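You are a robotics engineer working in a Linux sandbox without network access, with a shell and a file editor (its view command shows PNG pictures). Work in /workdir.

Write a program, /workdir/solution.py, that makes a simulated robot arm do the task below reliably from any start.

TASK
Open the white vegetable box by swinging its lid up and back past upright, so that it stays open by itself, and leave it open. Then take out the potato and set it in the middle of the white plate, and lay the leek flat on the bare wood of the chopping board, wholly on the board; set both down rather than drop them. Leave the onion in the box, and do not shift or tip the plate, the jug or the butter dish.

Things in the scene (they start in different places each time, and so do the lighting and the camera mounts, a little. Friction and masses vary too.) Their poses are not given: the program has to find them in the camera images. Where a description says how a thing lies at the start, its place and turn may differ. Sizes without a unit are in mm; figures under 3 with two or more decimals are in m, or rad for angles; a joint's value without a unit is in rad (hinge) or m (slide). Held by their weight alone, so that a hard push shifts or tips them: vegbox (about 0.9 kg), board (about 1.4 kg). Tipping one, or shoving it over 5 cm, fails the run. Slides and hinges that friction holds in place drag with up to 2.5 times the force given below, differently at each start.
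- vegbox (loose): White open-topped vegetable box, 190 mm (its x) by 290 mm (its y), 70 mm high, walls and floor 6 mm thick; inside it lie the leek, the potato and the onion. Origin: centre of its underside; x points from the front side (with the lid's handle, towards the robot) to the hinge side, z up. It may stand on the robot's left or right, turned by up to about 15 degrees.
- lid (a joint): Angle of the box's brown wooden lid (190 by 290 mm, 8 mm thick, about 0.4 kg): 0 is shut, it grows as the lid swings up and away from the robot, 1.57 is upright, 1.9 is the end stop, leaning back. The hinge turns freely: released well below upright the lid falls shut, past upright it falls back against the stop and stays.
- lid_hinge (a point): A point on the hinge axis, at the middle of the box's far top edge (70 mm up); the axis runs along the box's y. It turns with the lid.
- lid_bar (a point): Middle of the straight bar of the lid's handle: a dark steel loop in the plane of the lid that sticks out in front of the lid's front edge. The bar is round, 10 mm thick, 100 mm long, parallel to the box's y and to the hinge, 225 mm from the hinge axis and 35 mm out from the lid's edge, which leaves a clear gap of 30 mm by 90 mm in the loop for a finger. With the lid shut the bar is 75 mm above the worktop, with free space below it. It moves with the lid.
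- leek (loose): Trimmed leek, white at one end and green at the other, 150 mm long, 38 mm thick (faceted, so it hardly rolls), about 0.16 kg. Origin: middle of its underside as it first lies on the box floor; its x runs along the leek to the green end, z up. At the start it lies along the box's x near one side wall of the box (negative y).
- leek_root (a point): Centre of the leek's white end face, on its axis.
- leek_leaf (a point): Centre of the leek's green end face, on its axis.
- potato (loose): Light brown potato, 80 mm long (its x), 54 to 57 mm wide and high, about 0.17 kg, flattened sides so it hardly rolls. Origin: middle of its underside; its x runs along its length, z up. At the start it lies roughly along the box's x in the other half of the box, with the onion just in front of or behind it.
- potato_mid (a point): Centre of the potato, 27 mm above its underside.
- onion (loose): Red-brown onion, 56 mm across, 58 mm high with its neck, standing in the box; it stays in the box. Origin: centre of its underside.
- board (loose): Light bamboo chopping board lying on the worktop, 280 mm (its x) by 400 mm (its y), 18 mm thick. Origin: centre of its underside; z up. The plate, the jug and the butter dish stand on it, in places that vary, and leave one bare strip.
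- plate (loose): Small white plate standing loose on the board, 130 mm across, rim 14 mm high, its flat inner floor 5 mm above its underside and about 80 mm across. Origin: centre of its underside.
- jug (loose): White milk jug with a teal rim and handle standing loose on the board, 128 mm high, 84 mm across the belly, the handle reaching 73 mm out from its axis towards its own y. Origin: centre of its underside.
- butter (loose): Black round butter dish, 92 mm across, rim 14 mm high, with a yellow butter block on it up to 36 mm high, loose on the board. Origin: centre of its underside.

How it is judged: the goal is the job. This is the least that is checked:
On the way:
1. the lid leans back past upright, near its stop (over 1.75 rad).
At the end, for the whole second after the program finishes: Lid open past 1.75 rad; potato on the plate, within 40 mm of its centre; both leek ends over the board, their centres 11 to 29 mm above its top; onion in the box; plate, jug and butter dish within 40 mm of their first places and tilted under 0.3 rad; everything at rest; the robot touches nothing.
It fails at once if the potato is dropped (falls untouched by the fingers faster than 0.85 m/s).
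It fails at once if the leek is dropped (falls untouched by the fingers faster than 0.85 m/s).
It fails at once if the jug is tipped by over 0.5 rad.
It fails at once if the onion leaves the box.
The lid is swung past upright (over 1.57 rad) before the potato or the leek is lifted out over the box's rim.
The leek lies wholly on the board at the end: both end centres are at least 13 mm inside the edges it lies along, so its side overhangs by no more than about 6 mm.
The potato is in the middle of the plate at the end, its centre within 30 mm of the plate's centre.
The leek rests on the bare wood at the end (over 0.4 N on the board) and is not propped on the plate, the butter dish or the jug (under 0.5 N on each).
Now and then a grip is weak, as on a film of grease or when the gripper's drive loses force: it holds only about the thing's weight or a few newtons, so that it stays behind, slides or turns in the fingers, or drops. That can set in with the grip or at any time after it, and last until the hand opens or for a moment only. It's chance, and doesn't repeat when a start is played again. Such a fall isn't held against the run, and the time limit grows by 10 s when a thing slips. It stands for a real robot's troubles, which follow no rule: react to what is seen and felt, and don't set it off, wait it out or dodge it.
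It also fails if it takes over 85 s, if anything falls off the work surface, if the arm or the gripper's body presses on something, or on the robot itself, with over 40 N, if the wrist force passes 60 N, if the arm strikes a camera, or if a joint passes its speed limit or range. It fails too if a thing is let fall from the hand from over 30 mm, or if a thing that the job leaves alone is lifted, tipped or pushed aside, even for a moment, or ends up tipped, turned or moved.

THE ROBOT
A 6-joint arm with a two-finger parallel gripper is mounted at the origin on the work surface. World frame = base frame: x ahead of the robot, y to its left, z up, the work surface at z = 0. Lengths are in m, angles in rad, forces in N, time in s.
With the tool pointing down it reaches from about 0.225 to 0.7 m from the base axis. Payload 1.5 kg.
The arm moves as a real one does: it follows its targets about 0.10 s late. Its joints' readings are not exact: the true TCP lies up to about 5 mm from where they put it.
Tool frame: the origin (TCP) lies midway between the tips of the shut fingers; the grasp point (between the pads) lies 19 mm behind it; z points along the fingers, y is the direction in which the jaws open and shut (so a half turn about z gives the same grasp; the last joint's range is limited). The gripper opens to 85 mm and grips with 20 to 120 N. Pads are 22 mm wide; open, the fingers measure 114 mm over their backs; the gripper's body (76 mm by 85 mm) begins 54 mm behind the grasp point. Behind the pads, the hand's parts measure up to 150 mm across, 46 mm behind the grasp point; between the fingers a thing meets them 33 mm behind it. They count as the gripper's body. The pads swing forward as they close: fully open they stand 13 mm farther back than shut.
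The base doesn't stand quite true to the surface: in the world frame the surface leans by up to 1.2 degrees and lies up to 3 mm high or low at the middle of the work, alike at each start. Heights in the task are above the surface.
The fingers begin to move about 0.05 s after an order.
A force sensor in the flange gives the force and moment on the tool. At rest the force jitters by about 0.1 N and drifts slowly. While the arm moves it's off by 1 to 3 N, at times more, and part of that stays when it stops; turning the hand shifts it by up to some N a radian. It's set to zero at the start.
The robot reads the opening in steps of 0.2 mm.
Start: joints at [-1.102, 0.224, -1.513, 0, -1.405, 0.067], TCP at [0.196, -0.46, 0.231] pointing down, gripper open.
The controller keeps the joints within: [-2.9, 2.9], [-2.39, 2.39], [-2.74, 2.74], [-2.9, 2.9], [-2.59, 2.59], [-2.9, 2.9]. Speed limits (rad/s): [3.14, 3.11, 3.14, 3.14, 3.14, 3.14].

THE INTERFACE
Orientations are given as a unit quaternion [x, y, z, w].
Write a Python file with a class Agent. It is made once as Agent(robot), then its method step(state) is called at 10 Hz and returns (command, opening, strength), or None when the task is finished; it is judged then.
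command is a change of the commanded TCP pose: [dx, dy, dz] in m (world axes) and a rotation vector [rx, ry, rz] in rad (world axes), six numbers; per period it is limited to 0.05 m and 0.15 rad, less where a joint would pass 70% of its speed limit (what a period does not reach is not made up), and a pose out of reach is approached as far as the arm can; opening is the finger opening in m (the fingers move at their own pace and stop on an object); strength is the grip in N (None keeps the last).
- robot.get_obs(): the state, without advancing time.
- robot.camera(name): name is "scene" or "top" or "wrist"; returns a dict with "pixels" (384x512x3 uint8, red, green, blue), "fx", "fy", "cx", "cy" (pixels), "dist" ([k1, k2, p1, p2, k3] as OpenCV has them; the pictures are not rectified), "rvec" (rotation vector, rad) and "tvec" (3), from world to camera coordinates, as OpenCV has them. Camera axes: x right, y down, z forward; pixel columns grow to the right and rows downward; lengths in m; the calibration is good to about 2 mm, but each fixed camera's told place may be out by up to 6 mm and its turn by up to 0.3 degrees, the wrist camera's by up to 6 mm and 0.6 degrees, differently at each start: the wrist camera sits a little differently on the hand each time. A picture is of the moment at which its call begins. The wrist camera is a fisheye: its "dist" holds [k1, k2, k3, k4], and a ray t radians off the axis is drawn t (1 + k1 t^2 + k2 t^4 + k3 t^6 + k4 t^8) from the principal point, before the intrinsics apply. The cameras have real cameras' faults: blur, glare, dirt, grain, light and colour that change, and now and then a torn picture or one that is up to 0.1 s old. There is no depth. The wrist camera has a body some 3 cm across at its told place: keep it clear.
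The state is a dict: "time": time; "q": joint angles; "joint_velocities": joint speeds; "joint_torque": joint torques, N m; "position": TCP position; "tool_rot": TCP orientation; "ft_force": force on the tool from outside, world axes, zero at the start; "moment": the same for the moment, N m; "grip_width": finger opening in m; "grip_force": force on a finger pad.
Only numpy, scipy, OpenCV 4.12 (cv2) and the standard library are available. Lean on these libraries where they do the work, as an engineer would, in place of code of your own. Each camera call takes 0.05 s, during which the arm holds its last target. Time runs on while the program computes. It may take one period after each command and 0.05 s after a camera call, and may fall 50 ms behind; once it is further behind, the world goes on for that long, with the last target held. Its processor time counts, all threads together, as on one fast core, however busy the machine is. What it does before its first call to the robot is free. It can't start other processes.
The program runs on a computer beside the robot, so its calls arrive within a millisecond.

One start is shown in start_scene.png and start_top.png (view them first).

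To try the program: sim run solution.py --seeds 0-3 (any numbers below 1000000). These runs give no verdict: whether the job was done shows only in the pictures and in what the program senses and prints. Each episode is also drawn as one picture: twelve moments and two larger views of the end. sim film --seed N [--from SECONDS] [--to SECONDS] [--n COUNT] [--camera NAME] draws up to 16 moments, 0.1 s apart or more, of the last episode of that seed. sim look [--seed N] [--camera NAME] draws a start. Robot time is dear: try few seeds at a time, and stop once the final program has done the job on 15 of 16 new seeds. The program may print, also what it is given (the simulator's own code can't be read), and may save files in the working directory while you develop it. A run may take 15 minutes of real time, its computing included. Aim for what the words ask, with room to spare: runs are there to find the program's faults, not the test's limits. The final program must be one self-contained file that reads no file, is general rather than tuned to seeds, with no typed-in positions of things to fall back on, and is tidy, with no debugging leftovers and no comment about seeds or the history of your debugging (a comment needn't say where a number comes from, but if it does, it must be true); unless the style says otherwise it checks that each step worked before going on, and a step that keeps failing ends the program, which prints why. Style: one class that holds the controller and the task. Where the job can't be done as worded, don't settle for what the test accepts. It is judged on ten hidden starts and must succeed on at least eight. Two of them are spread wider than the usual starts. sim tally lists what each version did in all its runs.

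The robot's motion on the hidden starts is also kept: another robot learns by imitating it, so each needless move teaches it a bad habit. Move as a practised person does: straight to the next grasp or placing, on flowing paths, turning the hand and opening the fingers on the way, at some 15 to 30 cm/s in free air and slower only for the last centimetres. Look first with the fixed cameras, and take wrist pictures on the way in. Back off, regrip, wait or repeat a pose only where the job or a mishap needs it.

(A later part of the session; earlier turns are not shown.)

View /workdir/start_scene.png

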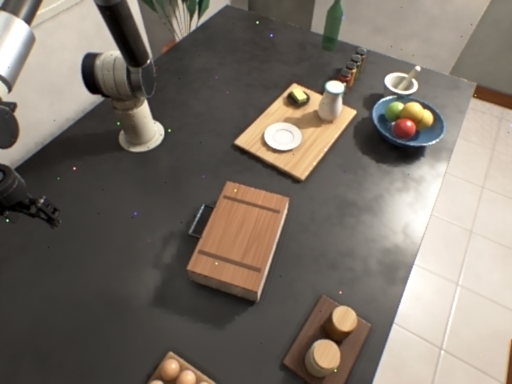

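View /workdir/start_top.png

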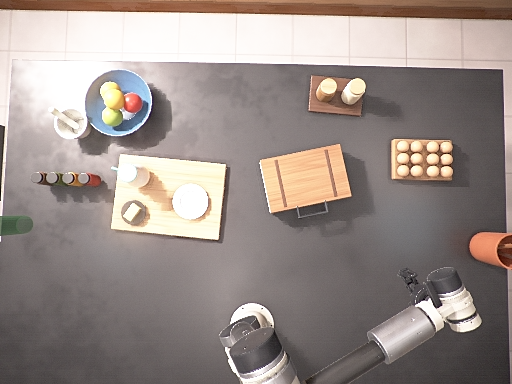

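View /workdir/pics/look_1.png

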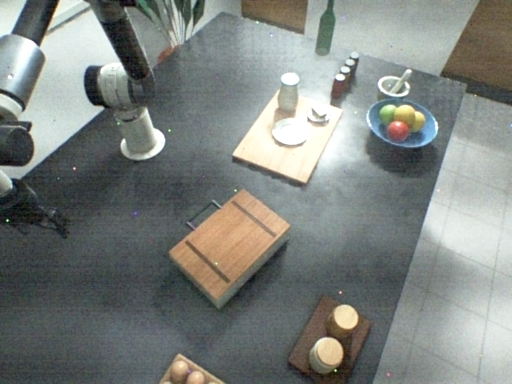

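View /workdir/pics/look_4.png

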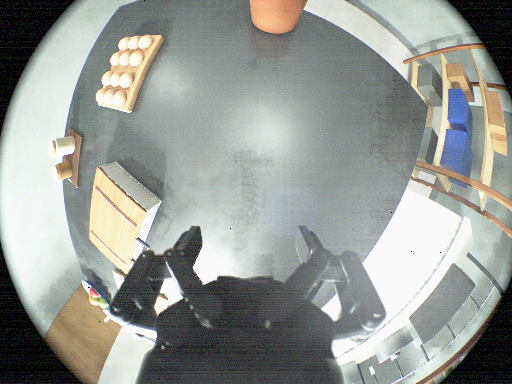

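```bash
cd /workdir; mkdir -p dev data; cat > dev/grab.py <<'E'
import pickle, os, glob, numpy as np
class Agent:
    def __init__(s, robot):
        s.r=robot
    def step(s, st):
        d={'st':st}
        for n in ['top','scene','wrist']:
            d[n]=[s.r.camera(n) for _ in range(2)]
        import time
        k=len(glob.glob('/workdir/data/s*.pkl'))
        pickle.dump(d,open('/workdir/data/s%03d.pkl'%k,'wb'))
        print(k, st if k==0 else '')
        for n in ['top','scene','wrist']:
            if k<2: print(n,{a:b for a,b in d[n][0].items() if a!='pixels'})
        return None
E
time sim run dev/grab.py --seeds 0-3; ls data pics
```

```text
seed 0: ran (1.6 s)
  peaks (forces smoothed over 0.04 s; joint_speed as a share of its limit): {'wrist_N': 0.02, 'joint_speed': 0.0}
  printed:
    2 
seed 1: ran (1.6 s)
  peaks (forces smoothed over 0.04 s; joint_speed as a share of its limit): {'wrist_N': 0.02, 'joint_speed': 0.0}
  printed:
    1 
    top {'fx': 345.69066666666663, 'fy': 345.25333333333333, 'cx': 259.22266666666667, 'cy': 191.72933333333333, 'dist': array([-0.0562 ,  0.06441,  0.0006 ,  0.00081, -0.02084]), 'rvec': array([ 2.16424589, -2.20816923,  0.08036596]), 'tvec': array([-0.01230271,  0.49979098,  1.26131974])}
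    scene {'fx': 341.26933333333335, 'fy': 341.26933333333335, 'cx': 255.5, 'cy': 191.5, 'dist': array([-0.05,  0.06,  0.  ,  0.  ,  0.  ]), 'rvec': array([ 2.42266051,  0.61000179, -0.20967848]), 'tvec': array([-0.42274288, -0.15183738,  1.24201762])}
    wrist {'fx': 170.4, 'fy': 170.48000000000002, 'cx': 255.5, 'cy': 191.5, 'dist': array([-0.0129, -0.0052,  0.    ,  0.    ]), 'rvec': array([-0.60599775,  2.98444419,  0.46493701]), 'tvec': array([-0.00703136,  0.43681388,  0.53080624])}
seed 2: ran (1.6 s)
  peaks (forces smoothed over 0.04 s; joint_speed as a share of its limit): {'wrist_N': 0.02, 'joint_speed': 0.0}
  printed:
    0 {'time': 0.0, 'q': array([-1.10237889e+00,  2.24371196e-01, -1.51385767e+00,  1.15911434e-04,
           -1.40461573e+00,  6.66249139e-02]), 'joint_velocities': array([-0.0008897 , -0.00074029,  0.00073007,  0.00051037, -0.0001775 ,
           -0.00163883]), 'joint_torque': array([ 1.56080736e-01, -1.83046268e+01,  1.69802773e+01, -5.82331365e-01,
            8.08234854e-04, -6.83983471e-03]), 'position': array([ 0.19543343, -0.45993016,  0.23071592]), 'tool_rot': array([ 8.33981557e-01, -5.51791960e-01, -5.15599222e-04, -3.59537143e-04]), 'ft_force': array([0., 0., 0.]), 'moment': array([-7.23287628e-05,  6.84495923e-04,  5.16173893e-04]), 'grip_force': 0.0, 'grip_width': 0.0854}
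    top {'fx': 345.69066666666663, 'fy': 345.25333333333333, 'cx': 259.22266666666667, 'cy': 191.72933333333333, 'dist': array([-0.0562 ,  0.06441,  0.0006 ,  0.00081, -0.02084]), 'rvec': array([ 2.21800198, -2.18337201,  0.10432596]), 'tvec': array([-0.04457673,  0.50546794,  1.26725343])}
    scene {'fx': 341.26933333333335, 'fy': 341.26933333333335, 'cx': 255.5, 'cy': 191.5, 'dist': array([-0.05,  0.06,  0.  ,  0.  ,  0.  ]), 'rvec': array([ 2.46797659,  0.63371554, -0.2285423 ]), 'tvec': array([-0.41860445, -0.18299069,  1.25484161])}
    wrist {'fx': 170.4, 'fy': 170.48000000000002, 'cx': 255.5, 'cy': 191.5, 'dist': array([-0.0129, -0.0052,  0.    ,  0.    ]), 'rvec': array([-0.60599775,  2.98444419,  0.46493701]), 'tvec': array([-0.0070284 ,  0.43680387,  0.53081086])}
seed 3: ran (1.6 s)
  peaks (forces smoothed over 0.04 s; joint_speed as a share of its limit): {'wrist_N': 0.02, 'joint_speed': 0.0}
  printed:
    3 
4 run
data:
s000.pkl
s001.pkl
s002.pkl
s003.pkl

pics:
look_1.png
look_2.png
look_3.png
look_4.png

real	0m4.800s
user	0m0.025s
sys	0m0.004s
```

```bash
cd /workdir; rm data/*; cat > dev/grab.py <<'E'
import pickle, numpy as np
class Agent:
    def __init__(s, robot):
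        s.r=robot
    def step(s, st):
        d={'st':st}
        for n in ['top','scene','wrist']:
            d[n]=[s.r.camera(n) for _ in range(2)]
        k='%06d'%(int(abs(d['top'][0]['tvec'][0])*1e9)%1000000)
        pickle.dump(d,open('/workdir/data/t%s.pkl'%k,'wb'))
        print('ID',k)
        return None
E
sim run dev/grab.py --seeds 0-23 > /tmp/o; python3 - <<'E'
import re,os
t=open('/tmp/o').read()
for s,k in re.findall(r'seed (\d+):.*?ID (\d+)',t,re.S): os.rename(f'data/t{k}.pkl',f'data/s{int(s):03d}.pkl')
import pickle,cv2,numpy as np
for cam in ['top','scene']:
  for part in range(2):
    ims=[pickle.load(open(f'data/s{s:03d}.pkl','rb'))[cam][0]['pixels'][...,::-1] for s in range(part*12,part*12+12)]
    cv2.imwrite(f'pics/m_{cam}{part}.png',np.vstack([np.hstack(ims[i*4:i*4+4]) for i in range(3)]))
for s in range(6):
  d=pickle.load(open(f'data/s{s:03d}.pkl','rb'))
  for c in ['top','scene','wrist']:
    R=cv2.Rodrigues(d[c][0]['rvec'])[0]; print(c,(-R.T@d[c][0]['tvec']).round(3),end=' ')
  print()
from scipy.spatial.transform import Rotation as Ro
T=Ro.from_quat(d['st']['tool_rot']).as_matrix()
print(T.round(3)); print(T.T@(-R.T@d[c][0]['tvec']-d['st']['position'])); print((T.T@R.T).round(3))
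E
```

View /workdir/pics/m_top0.png

View /workdir/pics/m_top1.png

View /workdir/pics/m_scene0.png

```text
top [ 0.426 -0.029  1.273] scene [ 0.787 -0.55   0.93 ] wrist [ 0.219 -0.535  0.373] 
top [ 0.409 -0.018  1.294] scene [ 0.79  -0.572  0.891] wrist [ 0.219 -0.535  0.373] 
top [ 4.200e-01 -1.000e-03  1.299e+00] scene [ 0.806 -0.544  0.915] wrist [ 0.219 -0.535  0.373] 
top [ 0.433 -0.018  1.3  ] scene [ 0.805 -0.559  0.917] wrist [ 0.219 -0.535  0.373] 
top [ 0.41  -0.032  1.297] scene [ 0.803 -0.534  0.916] wrist [ 0.219 -0.535  0.373] 
top [ 0.418 -0.007  1.285] scene [ 0.793 -0.562  0.915] wrist [ 0.219 -0.535  0.373] 
[[ 0.391 -0.92  -0.   ]
 [-0.92  -0.391  0.001]
 [-0.001 -0.    -1.   ]]
[ 0.07763042  0.00781446 -0.14218549]
[[-0.001 -0.953 -0.303]
 [ 1.    -0.001 -0.001]
 [ 0.    -0.303  0.953]]
```

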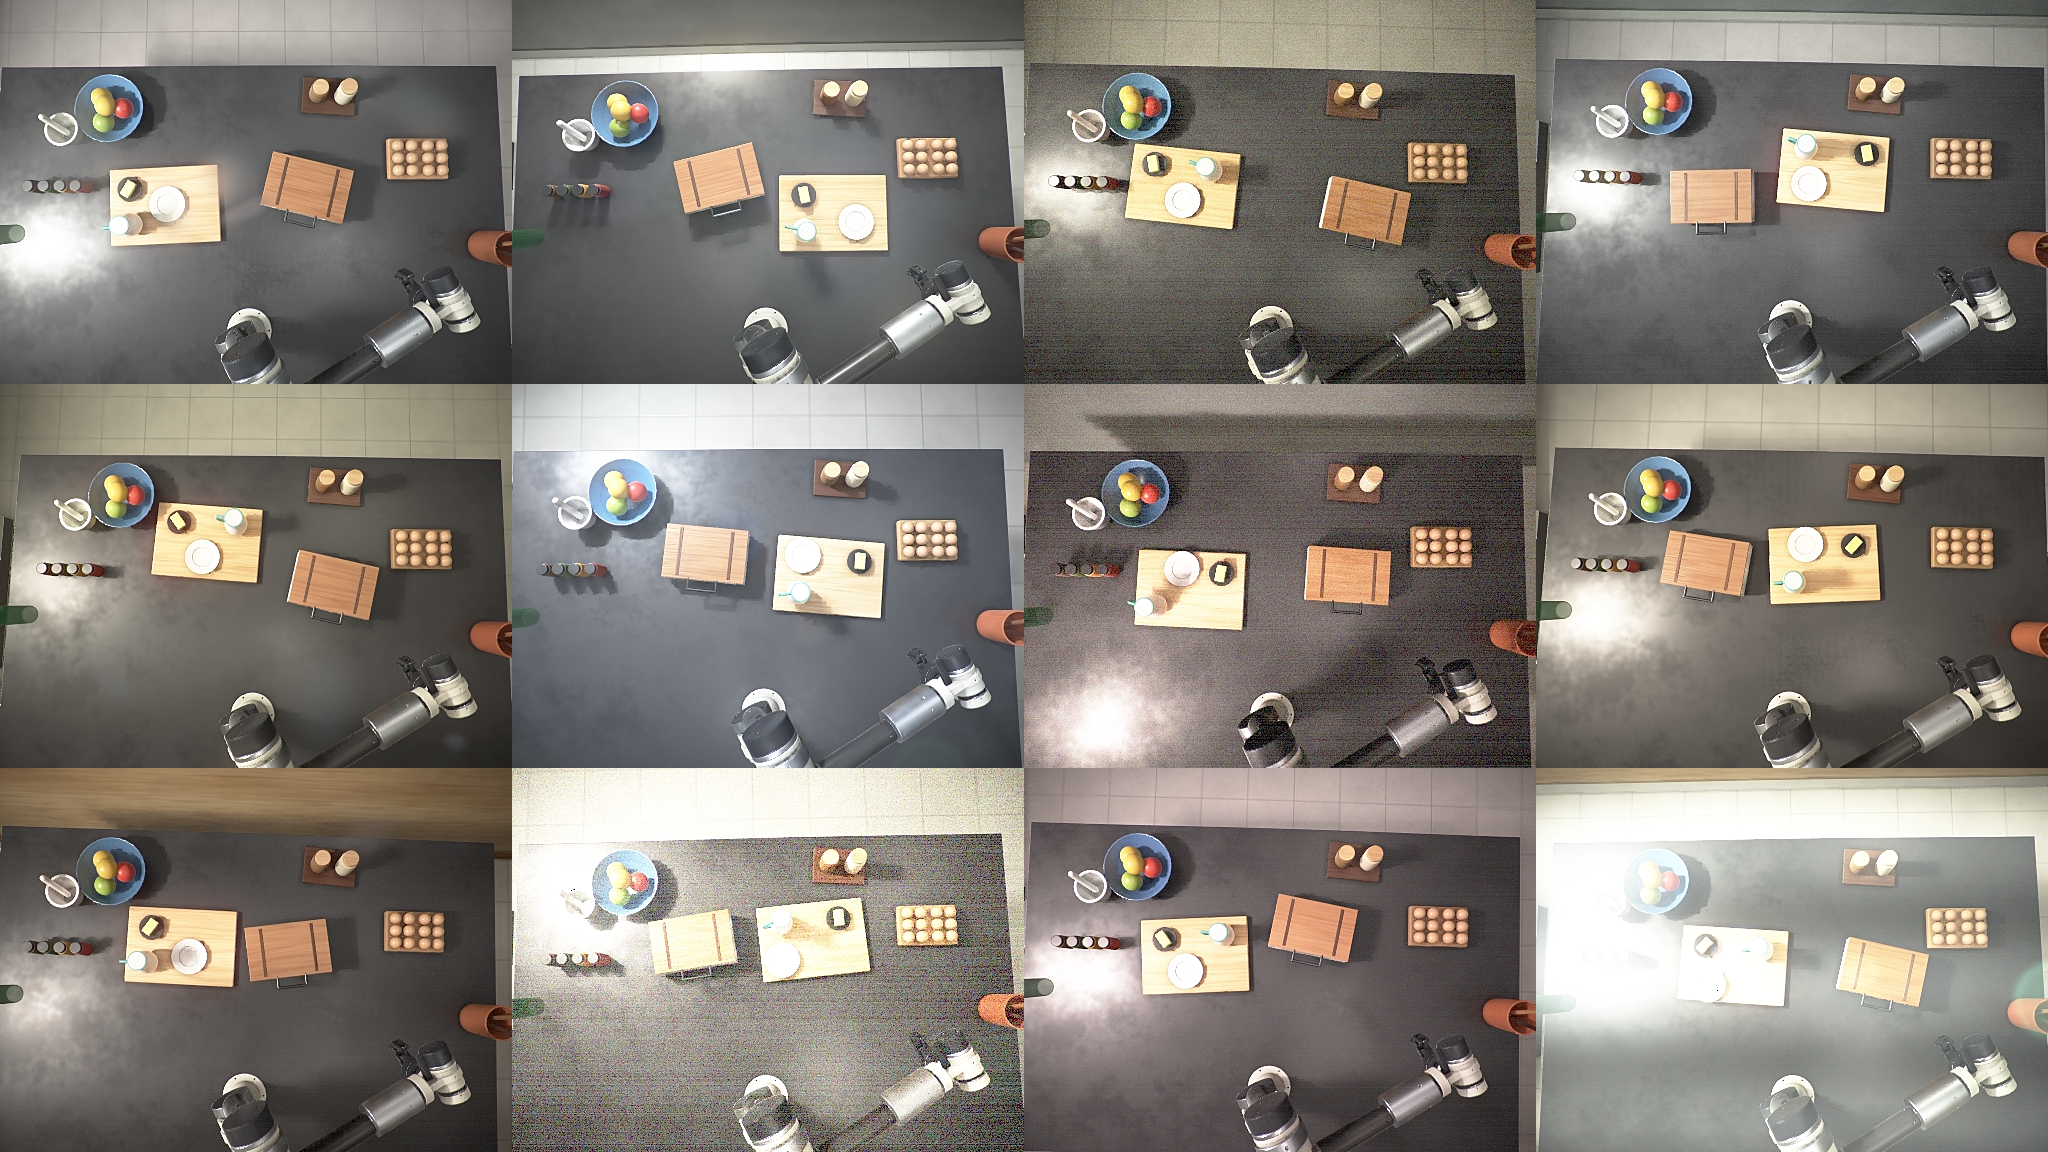

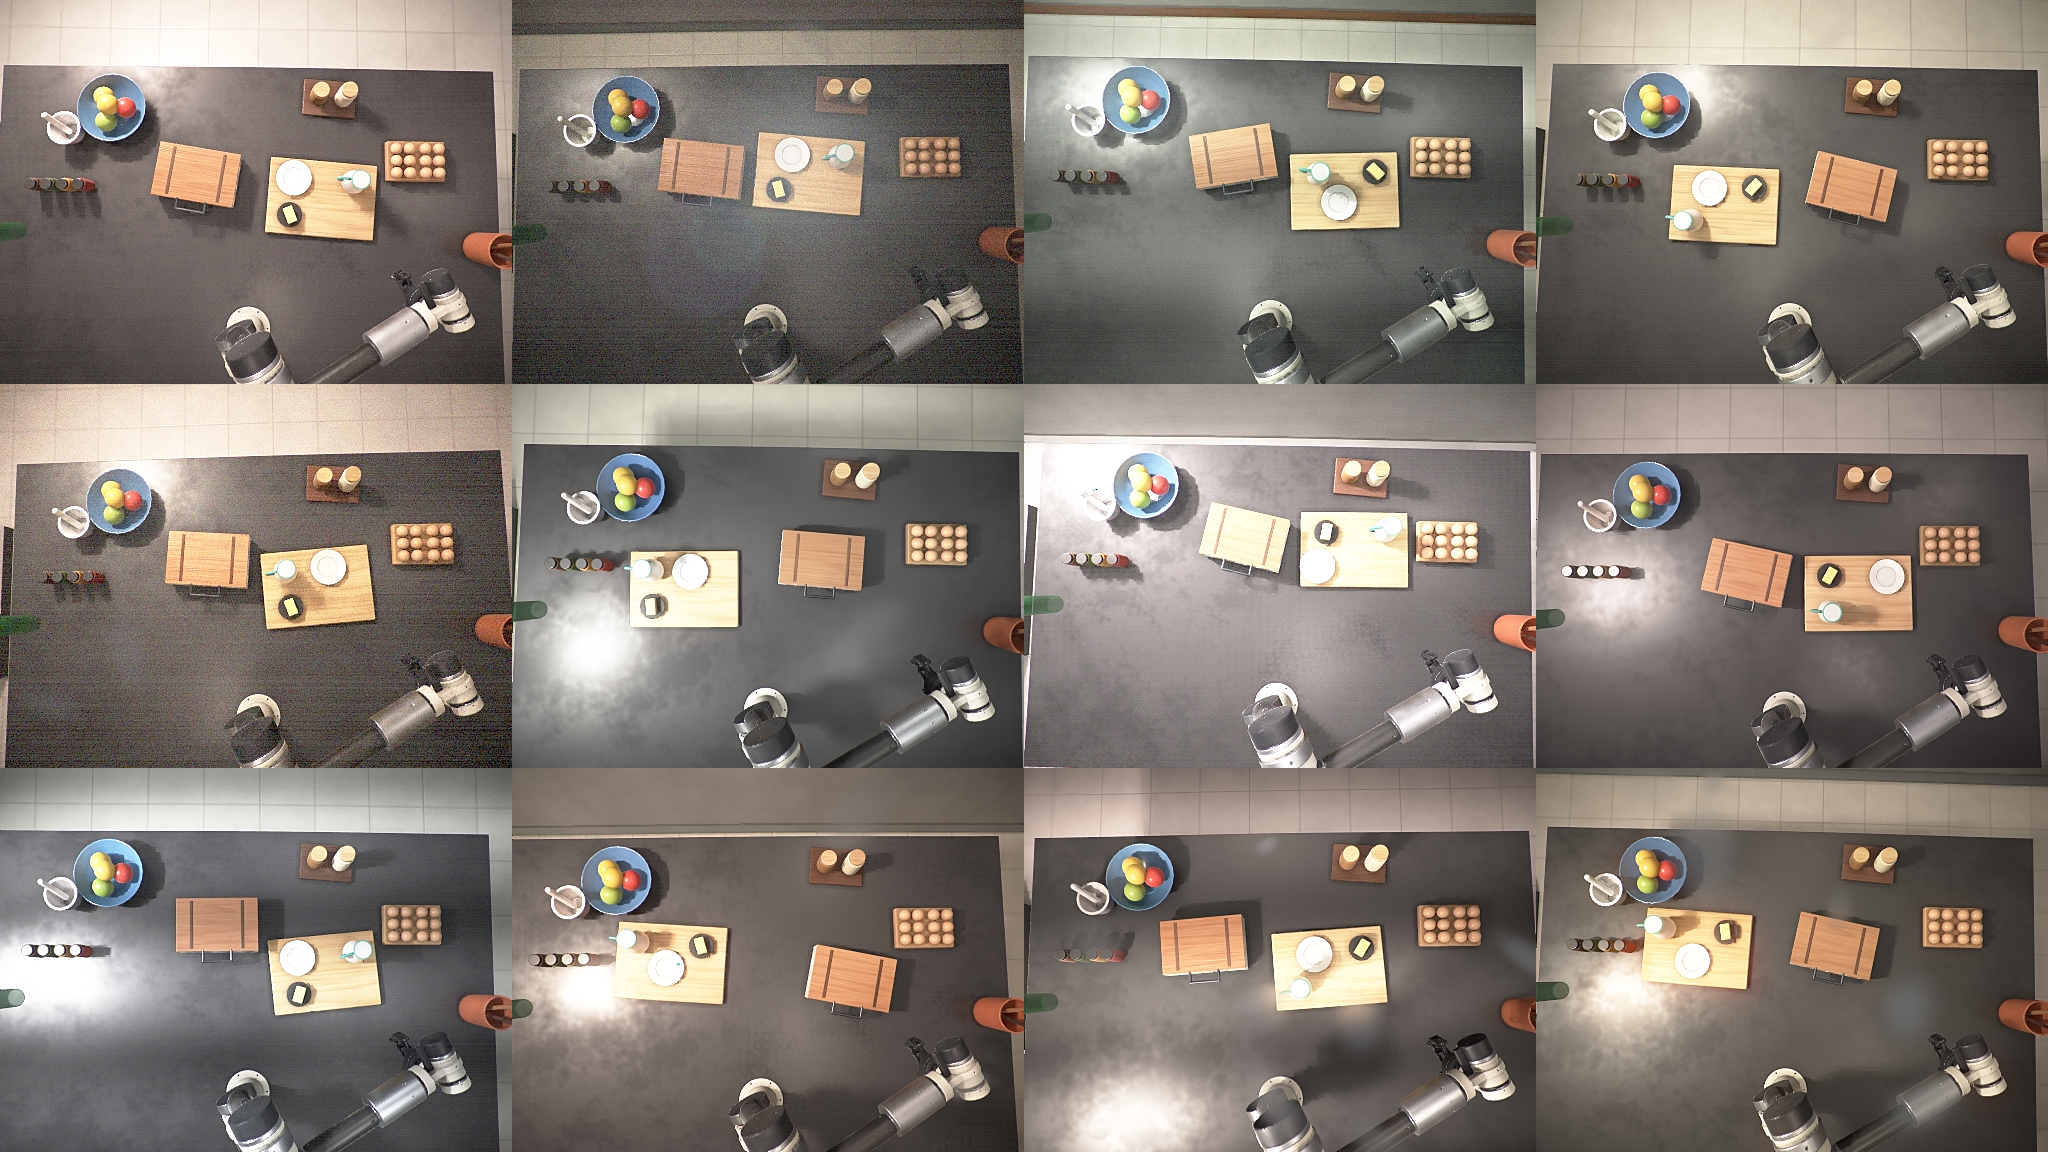

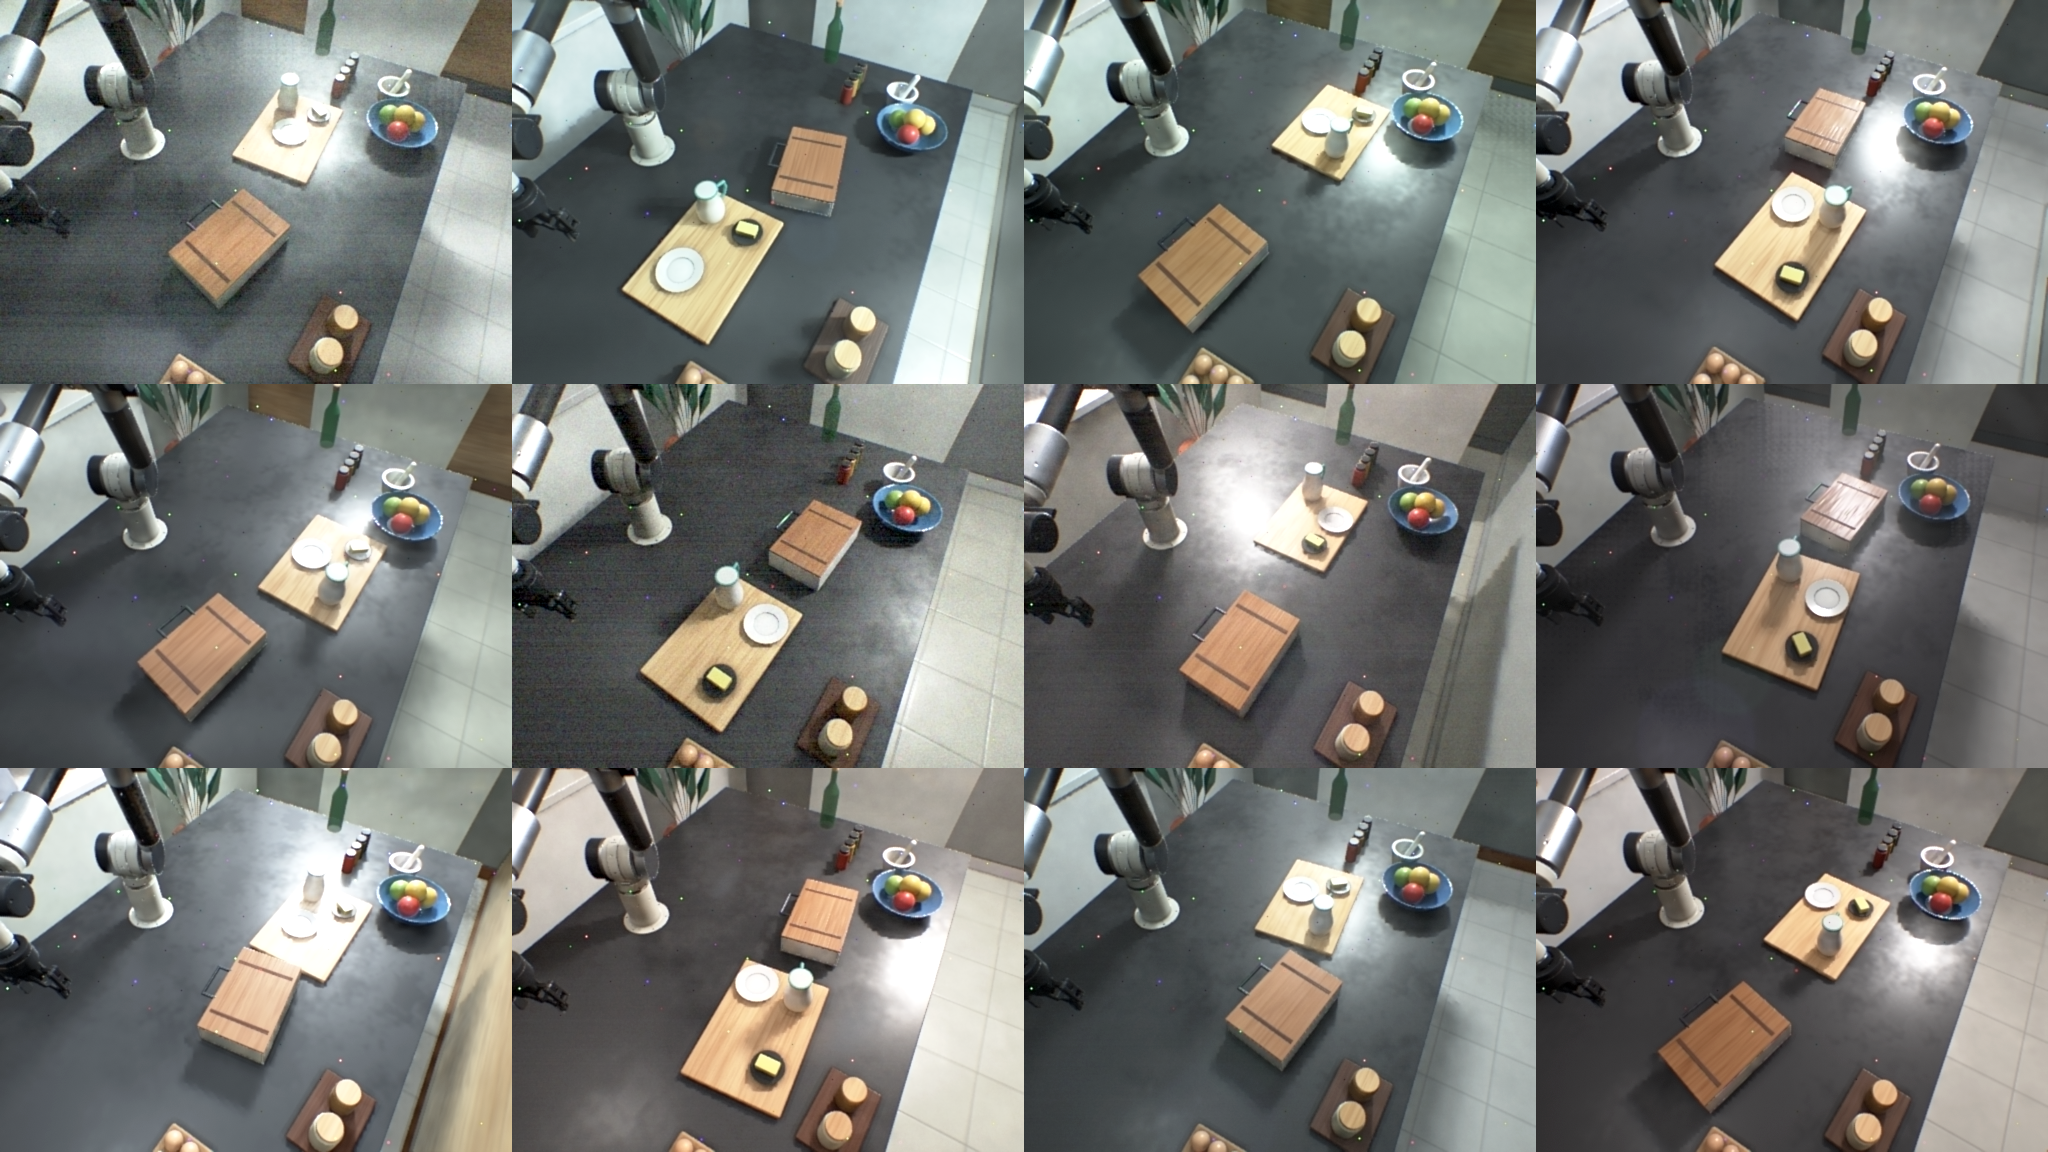

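```bash
cd /workdir; cat > dev/u.py <<'E'
import pickle,cv2,numpy as np
def L(s): return pickle.load(open(f'/workdir/data/s{s:03d}.pkl','rb'))
def mont(ims,n,name):
    h=max(i.shape[0] for i in ims);w=max(i.shape[1] for i in ims)
    ims=[np.pad(i if i.ndim==3 else np.dstack([i]*3),((0,h-i.shape[0]),(0,w-i.shape[1]),(0,0))) for i in ims]
    while len(ims)%n: ims.append(ims[0]*0)
    cv2.imwrite('/workdir/pics/'+name+'.png',np.vstack([np.hstack(ims[i:i+n]) for i in range(0,len(ims),n)])[...,::-1].astype(np.uint8))
def up(i,f): return cv2.resize(i,None,fx=f,fy=f,interpolation=cv2.INTER_CUBIC)
E
cd dev; python3 - <<'E'
from u import *
mont([up(L(s)['wrist'][0]['pixels'][200:350,100:400],1.7) for s in range(16)],4,'a')
mont([up(L(1)['top'][0]['pixels'][120:270,150:390],4),up(L(1)['scene'][0]['pixels'][110:350,100:350],3),up(L(11)['top'][0]['pixels'][120:270,130:400],4),up(L(9)['top'][0]['pixels'][110:260,130:370],4)],2,'b')
E
```

View /workdir/pics/a.png

View /workdir/pics/b.png

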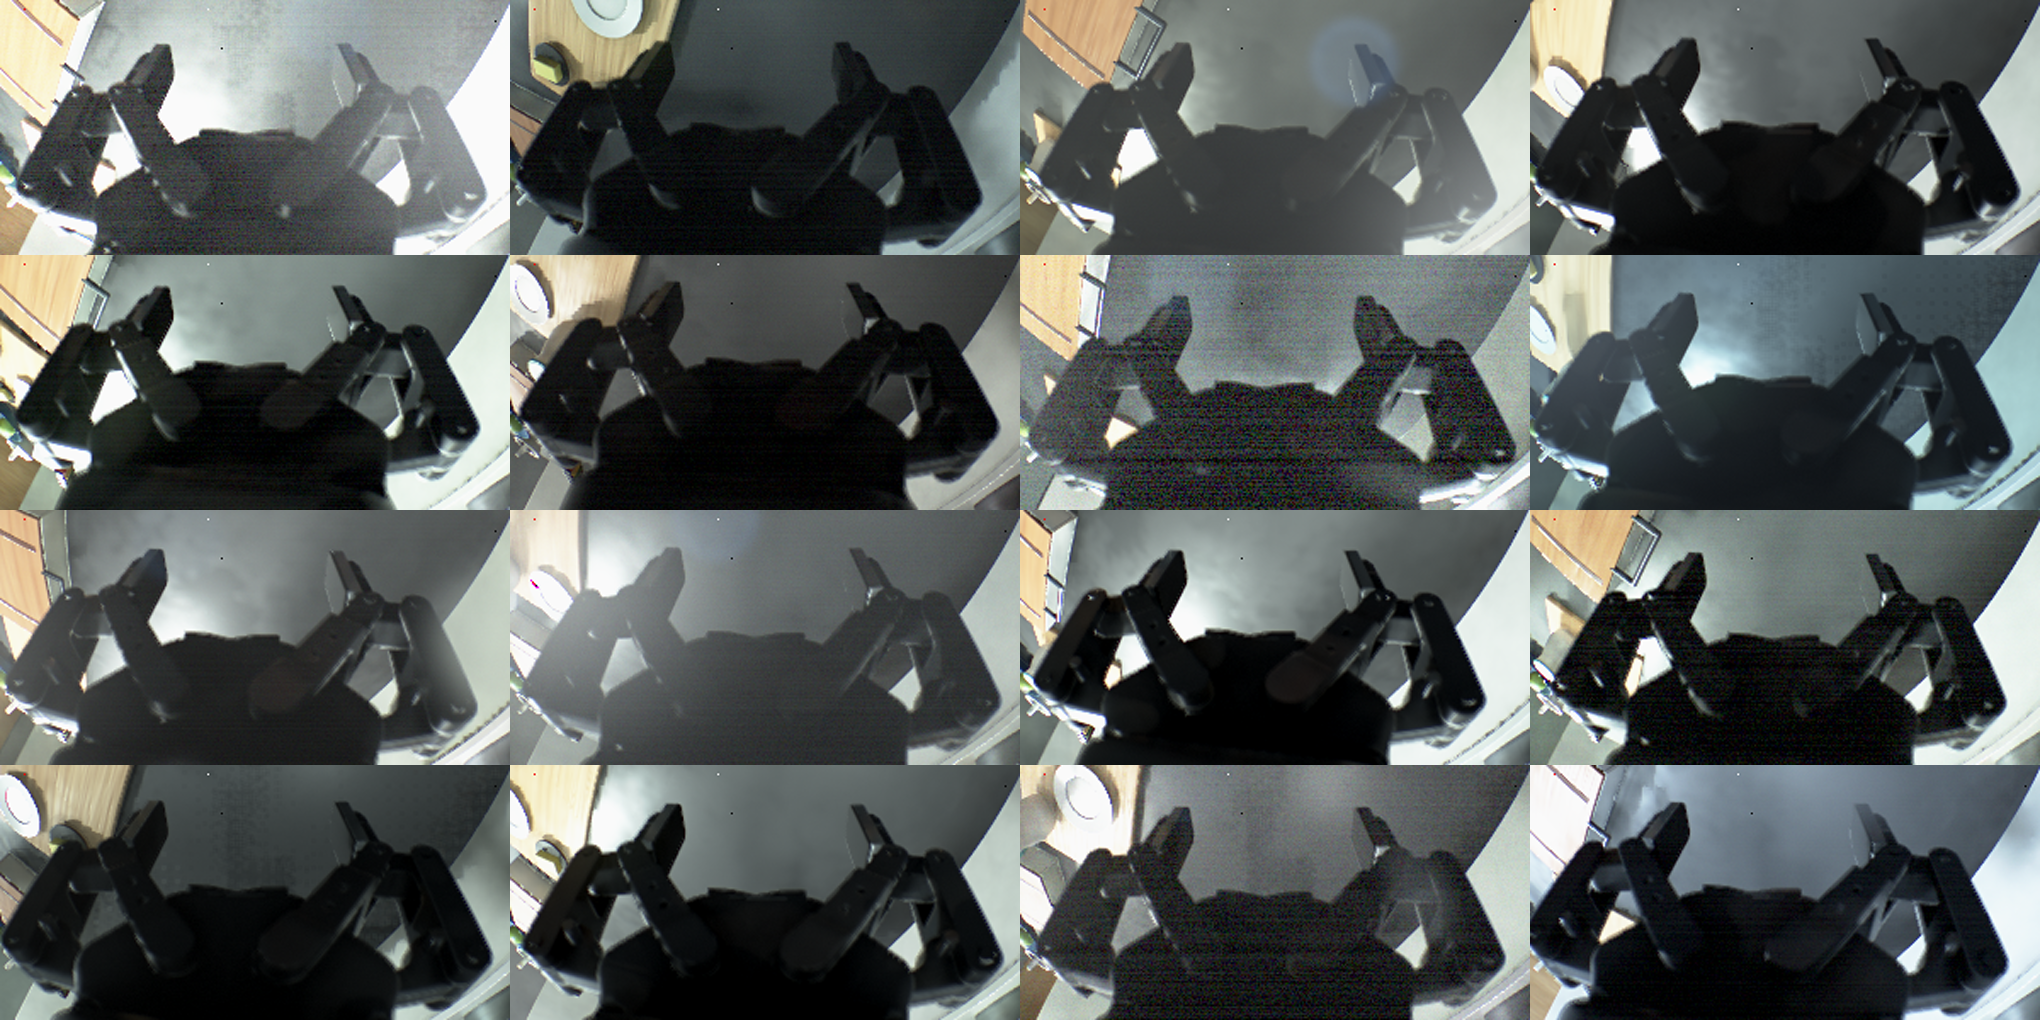

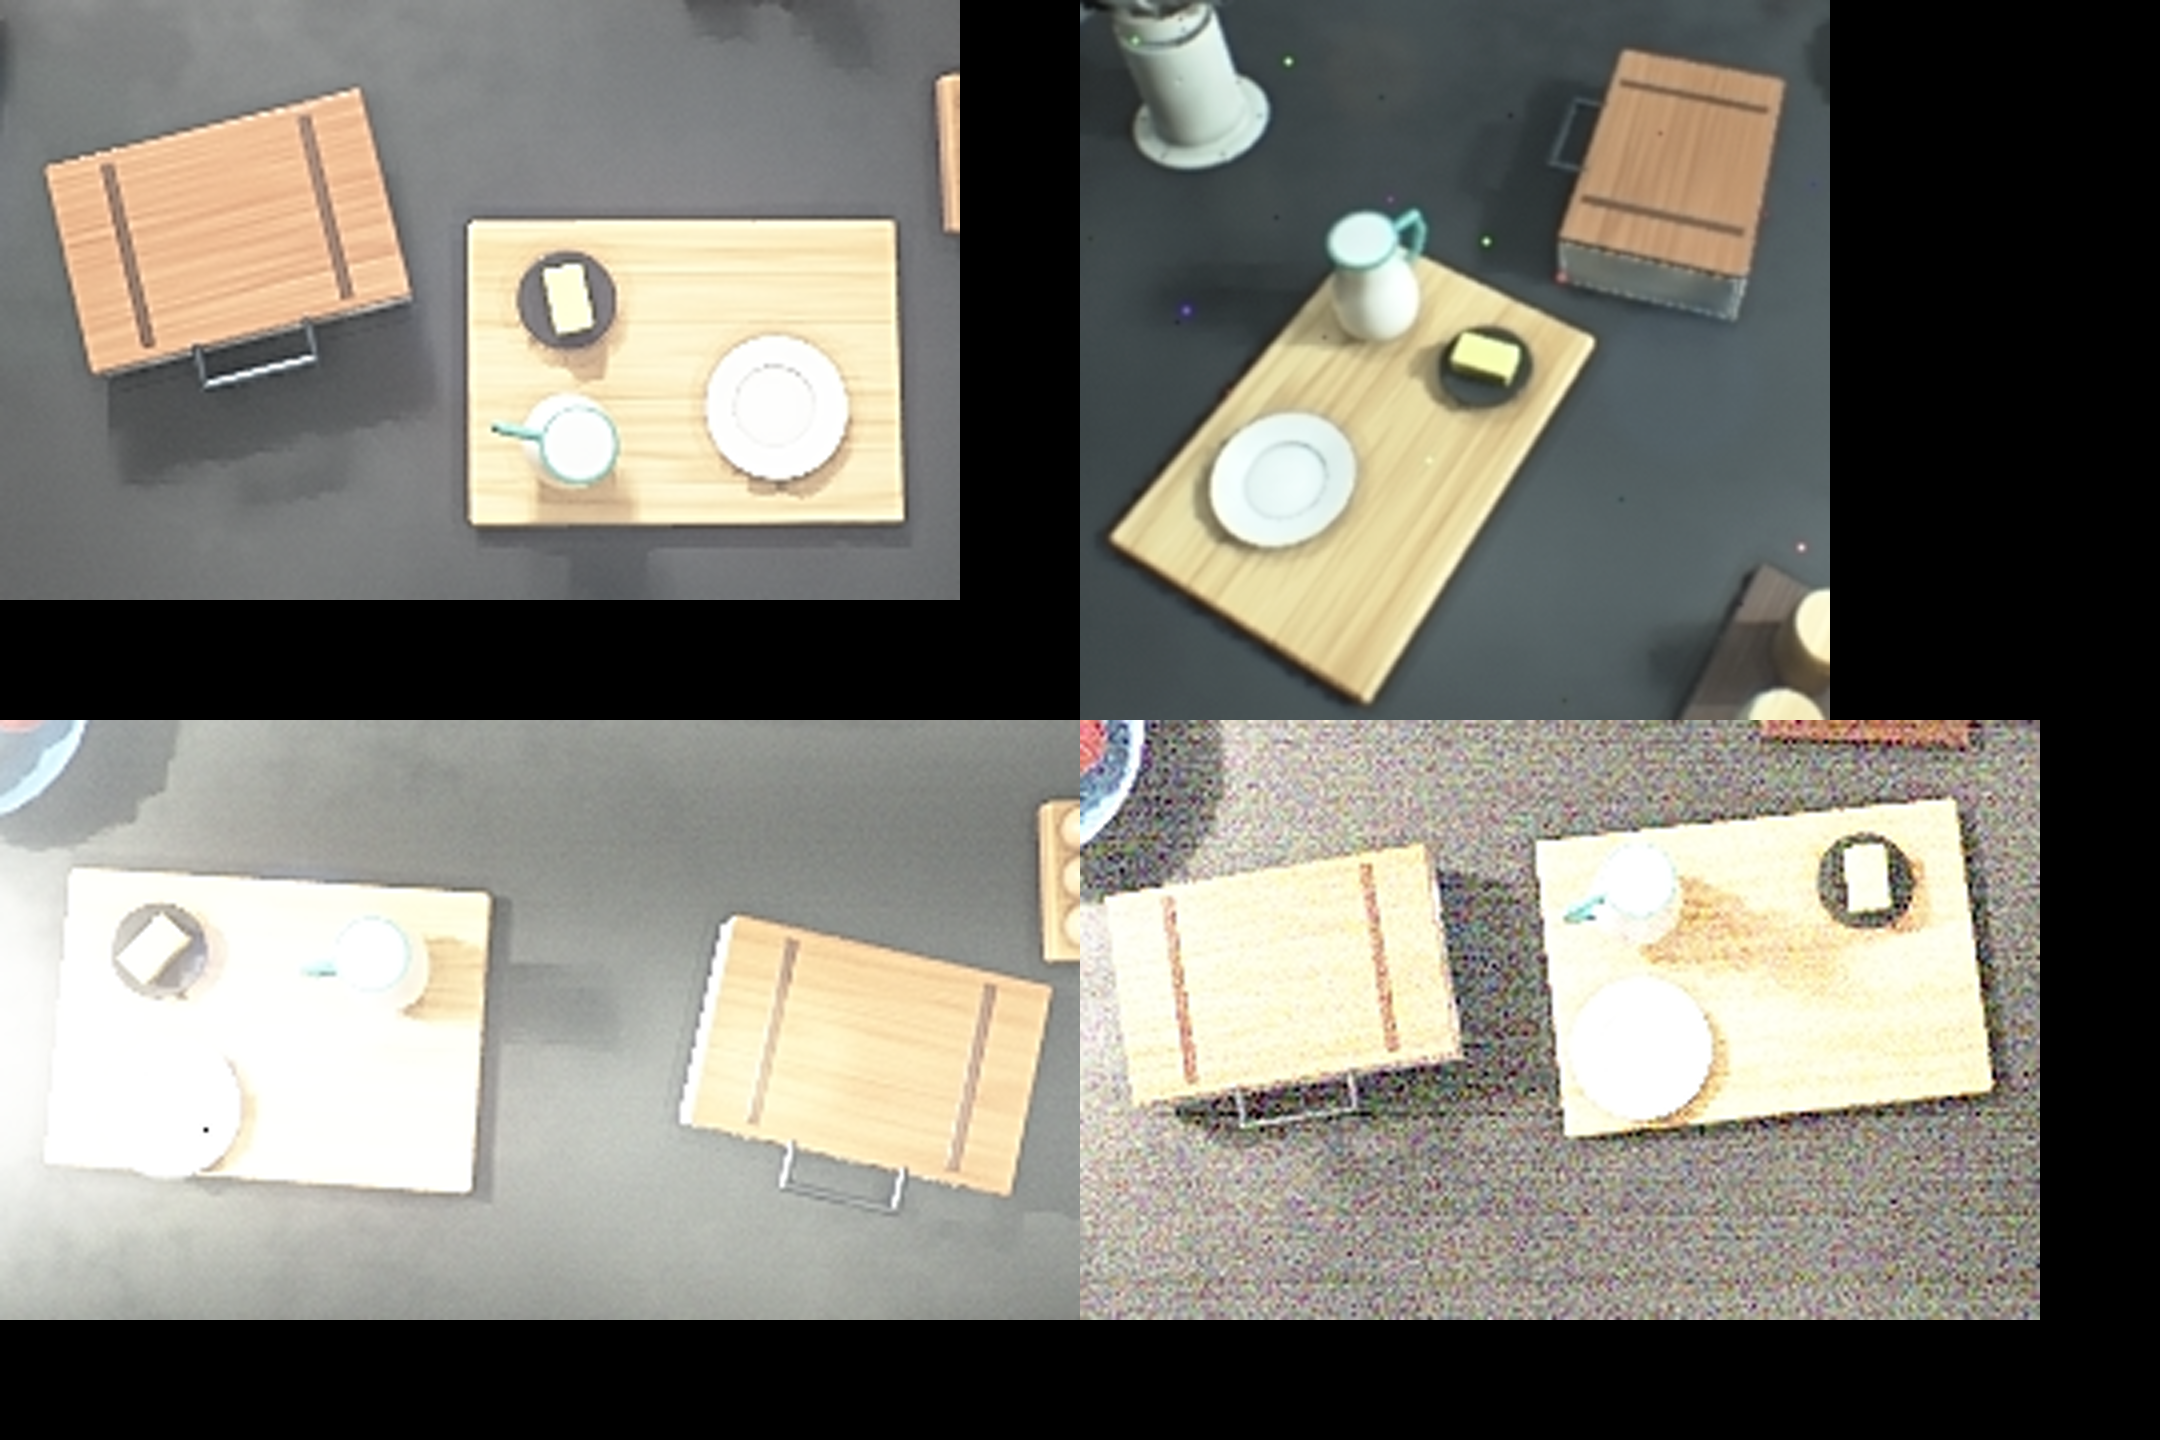

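```bash
cd /workdir/dev; cat > p1.py <<'E'
import cv2, numpy as np, time
from types import SimpleNamespace as NS
from scipy.spatial.transform import Rotation as Rot
from u import *
cv2.setNumThreads(1)
def mkview(cs,fish=False):
    c=cs[0]
    img=np.mean([x['pixels'] for x in cs],0,dtype=np.float32)
    return NS(img=cv2.GaussianBlur(img,(0,0),0.7),K=np.array([[c['fx'],0,c['cx']],[0,c['fy'],c['cy']],[0,0,1]]),dist=np.array(c['dist']),R=cv2.Rodrigues(c['rvec'])[0],t=np.array(c['tvec']),fish=fish)
def project(v,P):
    c=(P.reshape(-1,3)@v.R.T+v.t); c[:,2]=np.maximum(c[:,2],1e-3); z=np.zeros(3)
    f=cv2.fisheye.projectPoints if v.fish else cv2.projectPoints
    return f(c[:,None],z,z,v.K,v.dist)[0].reshape(P.shape[:-1]+(2,))
def ortho(v,lo,n,res,z):
    k=8
    xs=lo[0]+res*(k*np.arange(-1,n[0]//k+2)+(k-1)/2); ys=lo[1]+res*(k*np.arange(-1,n[1]//k+2)+(k-1)/2)
    X,Y=np.meshgrid(xs,ys,indexing='ij')
    m=project(v,np.dstack([X,Y,X*0+z])).astype(np.float32)
    m=cv2.resize(m,None,fx=k,fy=k)[k:k+n[0],k:k+n[1]]
    return cv2.remap(v.img,m,None,cv2.INTER_LINEAR,borderMode=cv2.BORDER_REPLICATE)
def seg(a,b,n):
    a,b=np.array(a,float),np.array(b,float); d=(b-a)/np.linalg.norm(b-a)
    return np.hstack([a+(b-a)*((np.arange(n)+.5)/n)[:,None],np.tile([-d[1],d[0]],(n,1))])
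def rect(hx,hy,n):
    c=[(-hx,-hy),(hx,-hy),(hx,hy),(-hx,hy)]
    return np.vstack([seg(c[i],c[(i+1)%4],n) for i in range(4)])
def circ(r,n):
    a=np.arange(n)*2*np.pi/n; d=np.c_[np.cos(a),np.sin(a)]
    return np.hstack([r*d,-d])
def grads(views,lo,n,res,z,col,sat):
    out=0
    for v in views:
        f=cv2.GaussianBlur(ortho(v,lo,n,res,z)@np.float32(col),(0,0),1.0)
        g=np.dstack([cv2.Sobel(f,-1,0,1),cv2.Sobel(f,-1,1,0)])/8
        out=out+g/(np.linalg.norm(g,axis=2,keepdims=True)+sat)
    return out/len(views)
def search(G,lo,res,shape,yaws):
    best=(-1,)
    pad=int(np.hypot(*shape[:,:2].T).max()/res)+2
    h,w=G.shape[0]-2*pad,G.shape[1]-2*pad
    G=[np.ascontiguousarray(G[...,0]),np.ascontiguousarray(G[...,1])]
    for yaw in yaws:
        c,s=np.cos(yaw),np.sin(yaw); R=np.array([[c,s],[-s,c]])
        S=np.zeros((h,w),np.float32)
        for (i,j),(a,b) in zip(np.rint(shape[:,:2]@R/res).astype(int)+pad,(shape[:,2:]@R).tolist()):
            S+=a*G[0][i:i+h,j:j+w]+b*G[1][i:i+h,j:j+w]
        _,m,_,(j,i)=cv2.minMaxLoc(S)
        if m/len(shape)>best[0]: best=(m/len(shape),lo[0]+(i+pad)*res,lo[1]+(j+pad)*res,yaw)
    return best
if __name__=='__main__':
  ims=[]
  for s in range(24):
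    d=L(s); t0=time.process_time()
    V=[mkview(d['top']),mkview(d['scene'])]
    lo=(0.0,-0.8);n=(170,270);res=.006
    r=[]
    for z,sh in[(.078,rect(.095,.145,10)),(.018,rect(.14,.2,10))]:
        G=grads(V,lo,n,res,z,(1.5,0,-1),3)
        r.append(search(G,lo,res,sh,np.arange(-.5,.51,.04)))
    print(s,np.round(r[0],3),np.round(r[1],3),round(time.process_time()-t0,3))
    im=d['top'][0]['pixels'].copy()
    for (sc,x,y,yaw),z,sh in zip(r,(.078,.018),(rect(.095,.145,10),rect(.14,.2,10))):
        c,s_=np.cos(yaw),np.sin(yaw); p=sh[:,:2]@np.array([[c,s_],[-s_,c]])+[x,y]
        for u in project(V[0],np.c_[p,np.full(len(p),z)]): cv2.circle(im,tuple(int(round(a)) for a in u),1,(255,0,0),-1)
    ims.append(im[90:280,80:420])
  mont(ims,5,'a')
E
python3 p1.py
```

View /workdir/pics/a.png

```text
0 [ 0.901  0.51  -0.2   -0.26 ] [0.763 0.45  0.31  0.06 ] 0.114
1 [0.902 0.552 0.16  0.22 ] [ 0.89   0.42  -0.254 -0.02 ] 0.065
2 [ 0.901  0.438 -0.326 -0.22 ] [ 0.878  0.516  0.34  -0.1  ] 0.055
3 [0.887 0.456 0.292 0.06 ] [ 0.896  0.57  -0.146 -0.06 ] 0.049
4 [ 0.92   0.474 -0.278 -0.22 ] [ 0.88   0.63   0.184 -0.06 ] 0.053
5 [ 0.895  0.57   0.202 -0.14 ] [ 0.892  0.486 -0.248 -0.1  ] 0.05
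6 [ 0.917  0.51  -0.266 -0.06 ] [ 0.807  0.45   0.31  -0.02 ] 0.05
7 [ 0.866  0.534  0.31  -0.14 ] [ 0.871  0.546 -0.11   0.06 ] 0.053
8 [ 0.89   0.54  -0.146  0.14 ] [ 0.691  0.546  0.244 -0.02 ] 0.047
9 [0.83  0.576 0.256 0.14 ] [ 0.856  0.582 -0.182  0.1  ] 0.049
10 [ 0.913  0.594 -0.14  -0.18 ] [0.87  0.486 0.292 0.06 ] 0.049
11 [ 0.893  0.45  -0.326 -0.22 ] [ 0.759  0.48   0.22  -0.06 ] 0.053
12 [ 0.885  0.564  0.19  -0.18 ] [ 0.91   0.48  -0.266 -0.1  ] 0.053
13 [ 0.902  0.582  0.226 -0.14 ] [ 0.92   0.564 -0.164 -0.1  ] 0.052
14 [0.905 0.6   0.148 0.18 ] [ 0.919  0.486 -0.26   0.06 ] 0.051
15 [ 0.908  0.51  -0.212 -0.22 ] [ 0.879  0.444  0.256 -0.02 ] 0.052
16 [ 0.879  0.576  0.172 -0.1  ] [ 0.872  0.468 -0.224  0.06 ] 0.052
17 [ 0.89   0.546 -0.182 -0.06 ] [0.783 0.432 0.316 0.02 ] 0.051
18 [ 0.863  0.618  0.13  -0.22 ] [ 0.888  0.588 -0.272  0.02 ] 0.051
19 [ 0.895  0.516  0.136 -0.22 ] [ 0.891  0.444 -0.272  0.02 ] 0.053
20 [0.872 0.612 0.106 0.02 ] [ 0.909  0.444 -0.29   0.1  ] 0.052
21 [ 0.869  0.438 -0.326 -0.22 ] [ 0.764  0.504  0.328 -0.1  ] 0.051
22 [0.904 0.546 0.268 0.1  ] [ 0.857  0.462 -0.182  0.06 ] 0.05
23 [ 0.89   0.534 -0.17  -0.22 ] [ 0.829  0.522  0.346 -0.06 ] 0.052
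```

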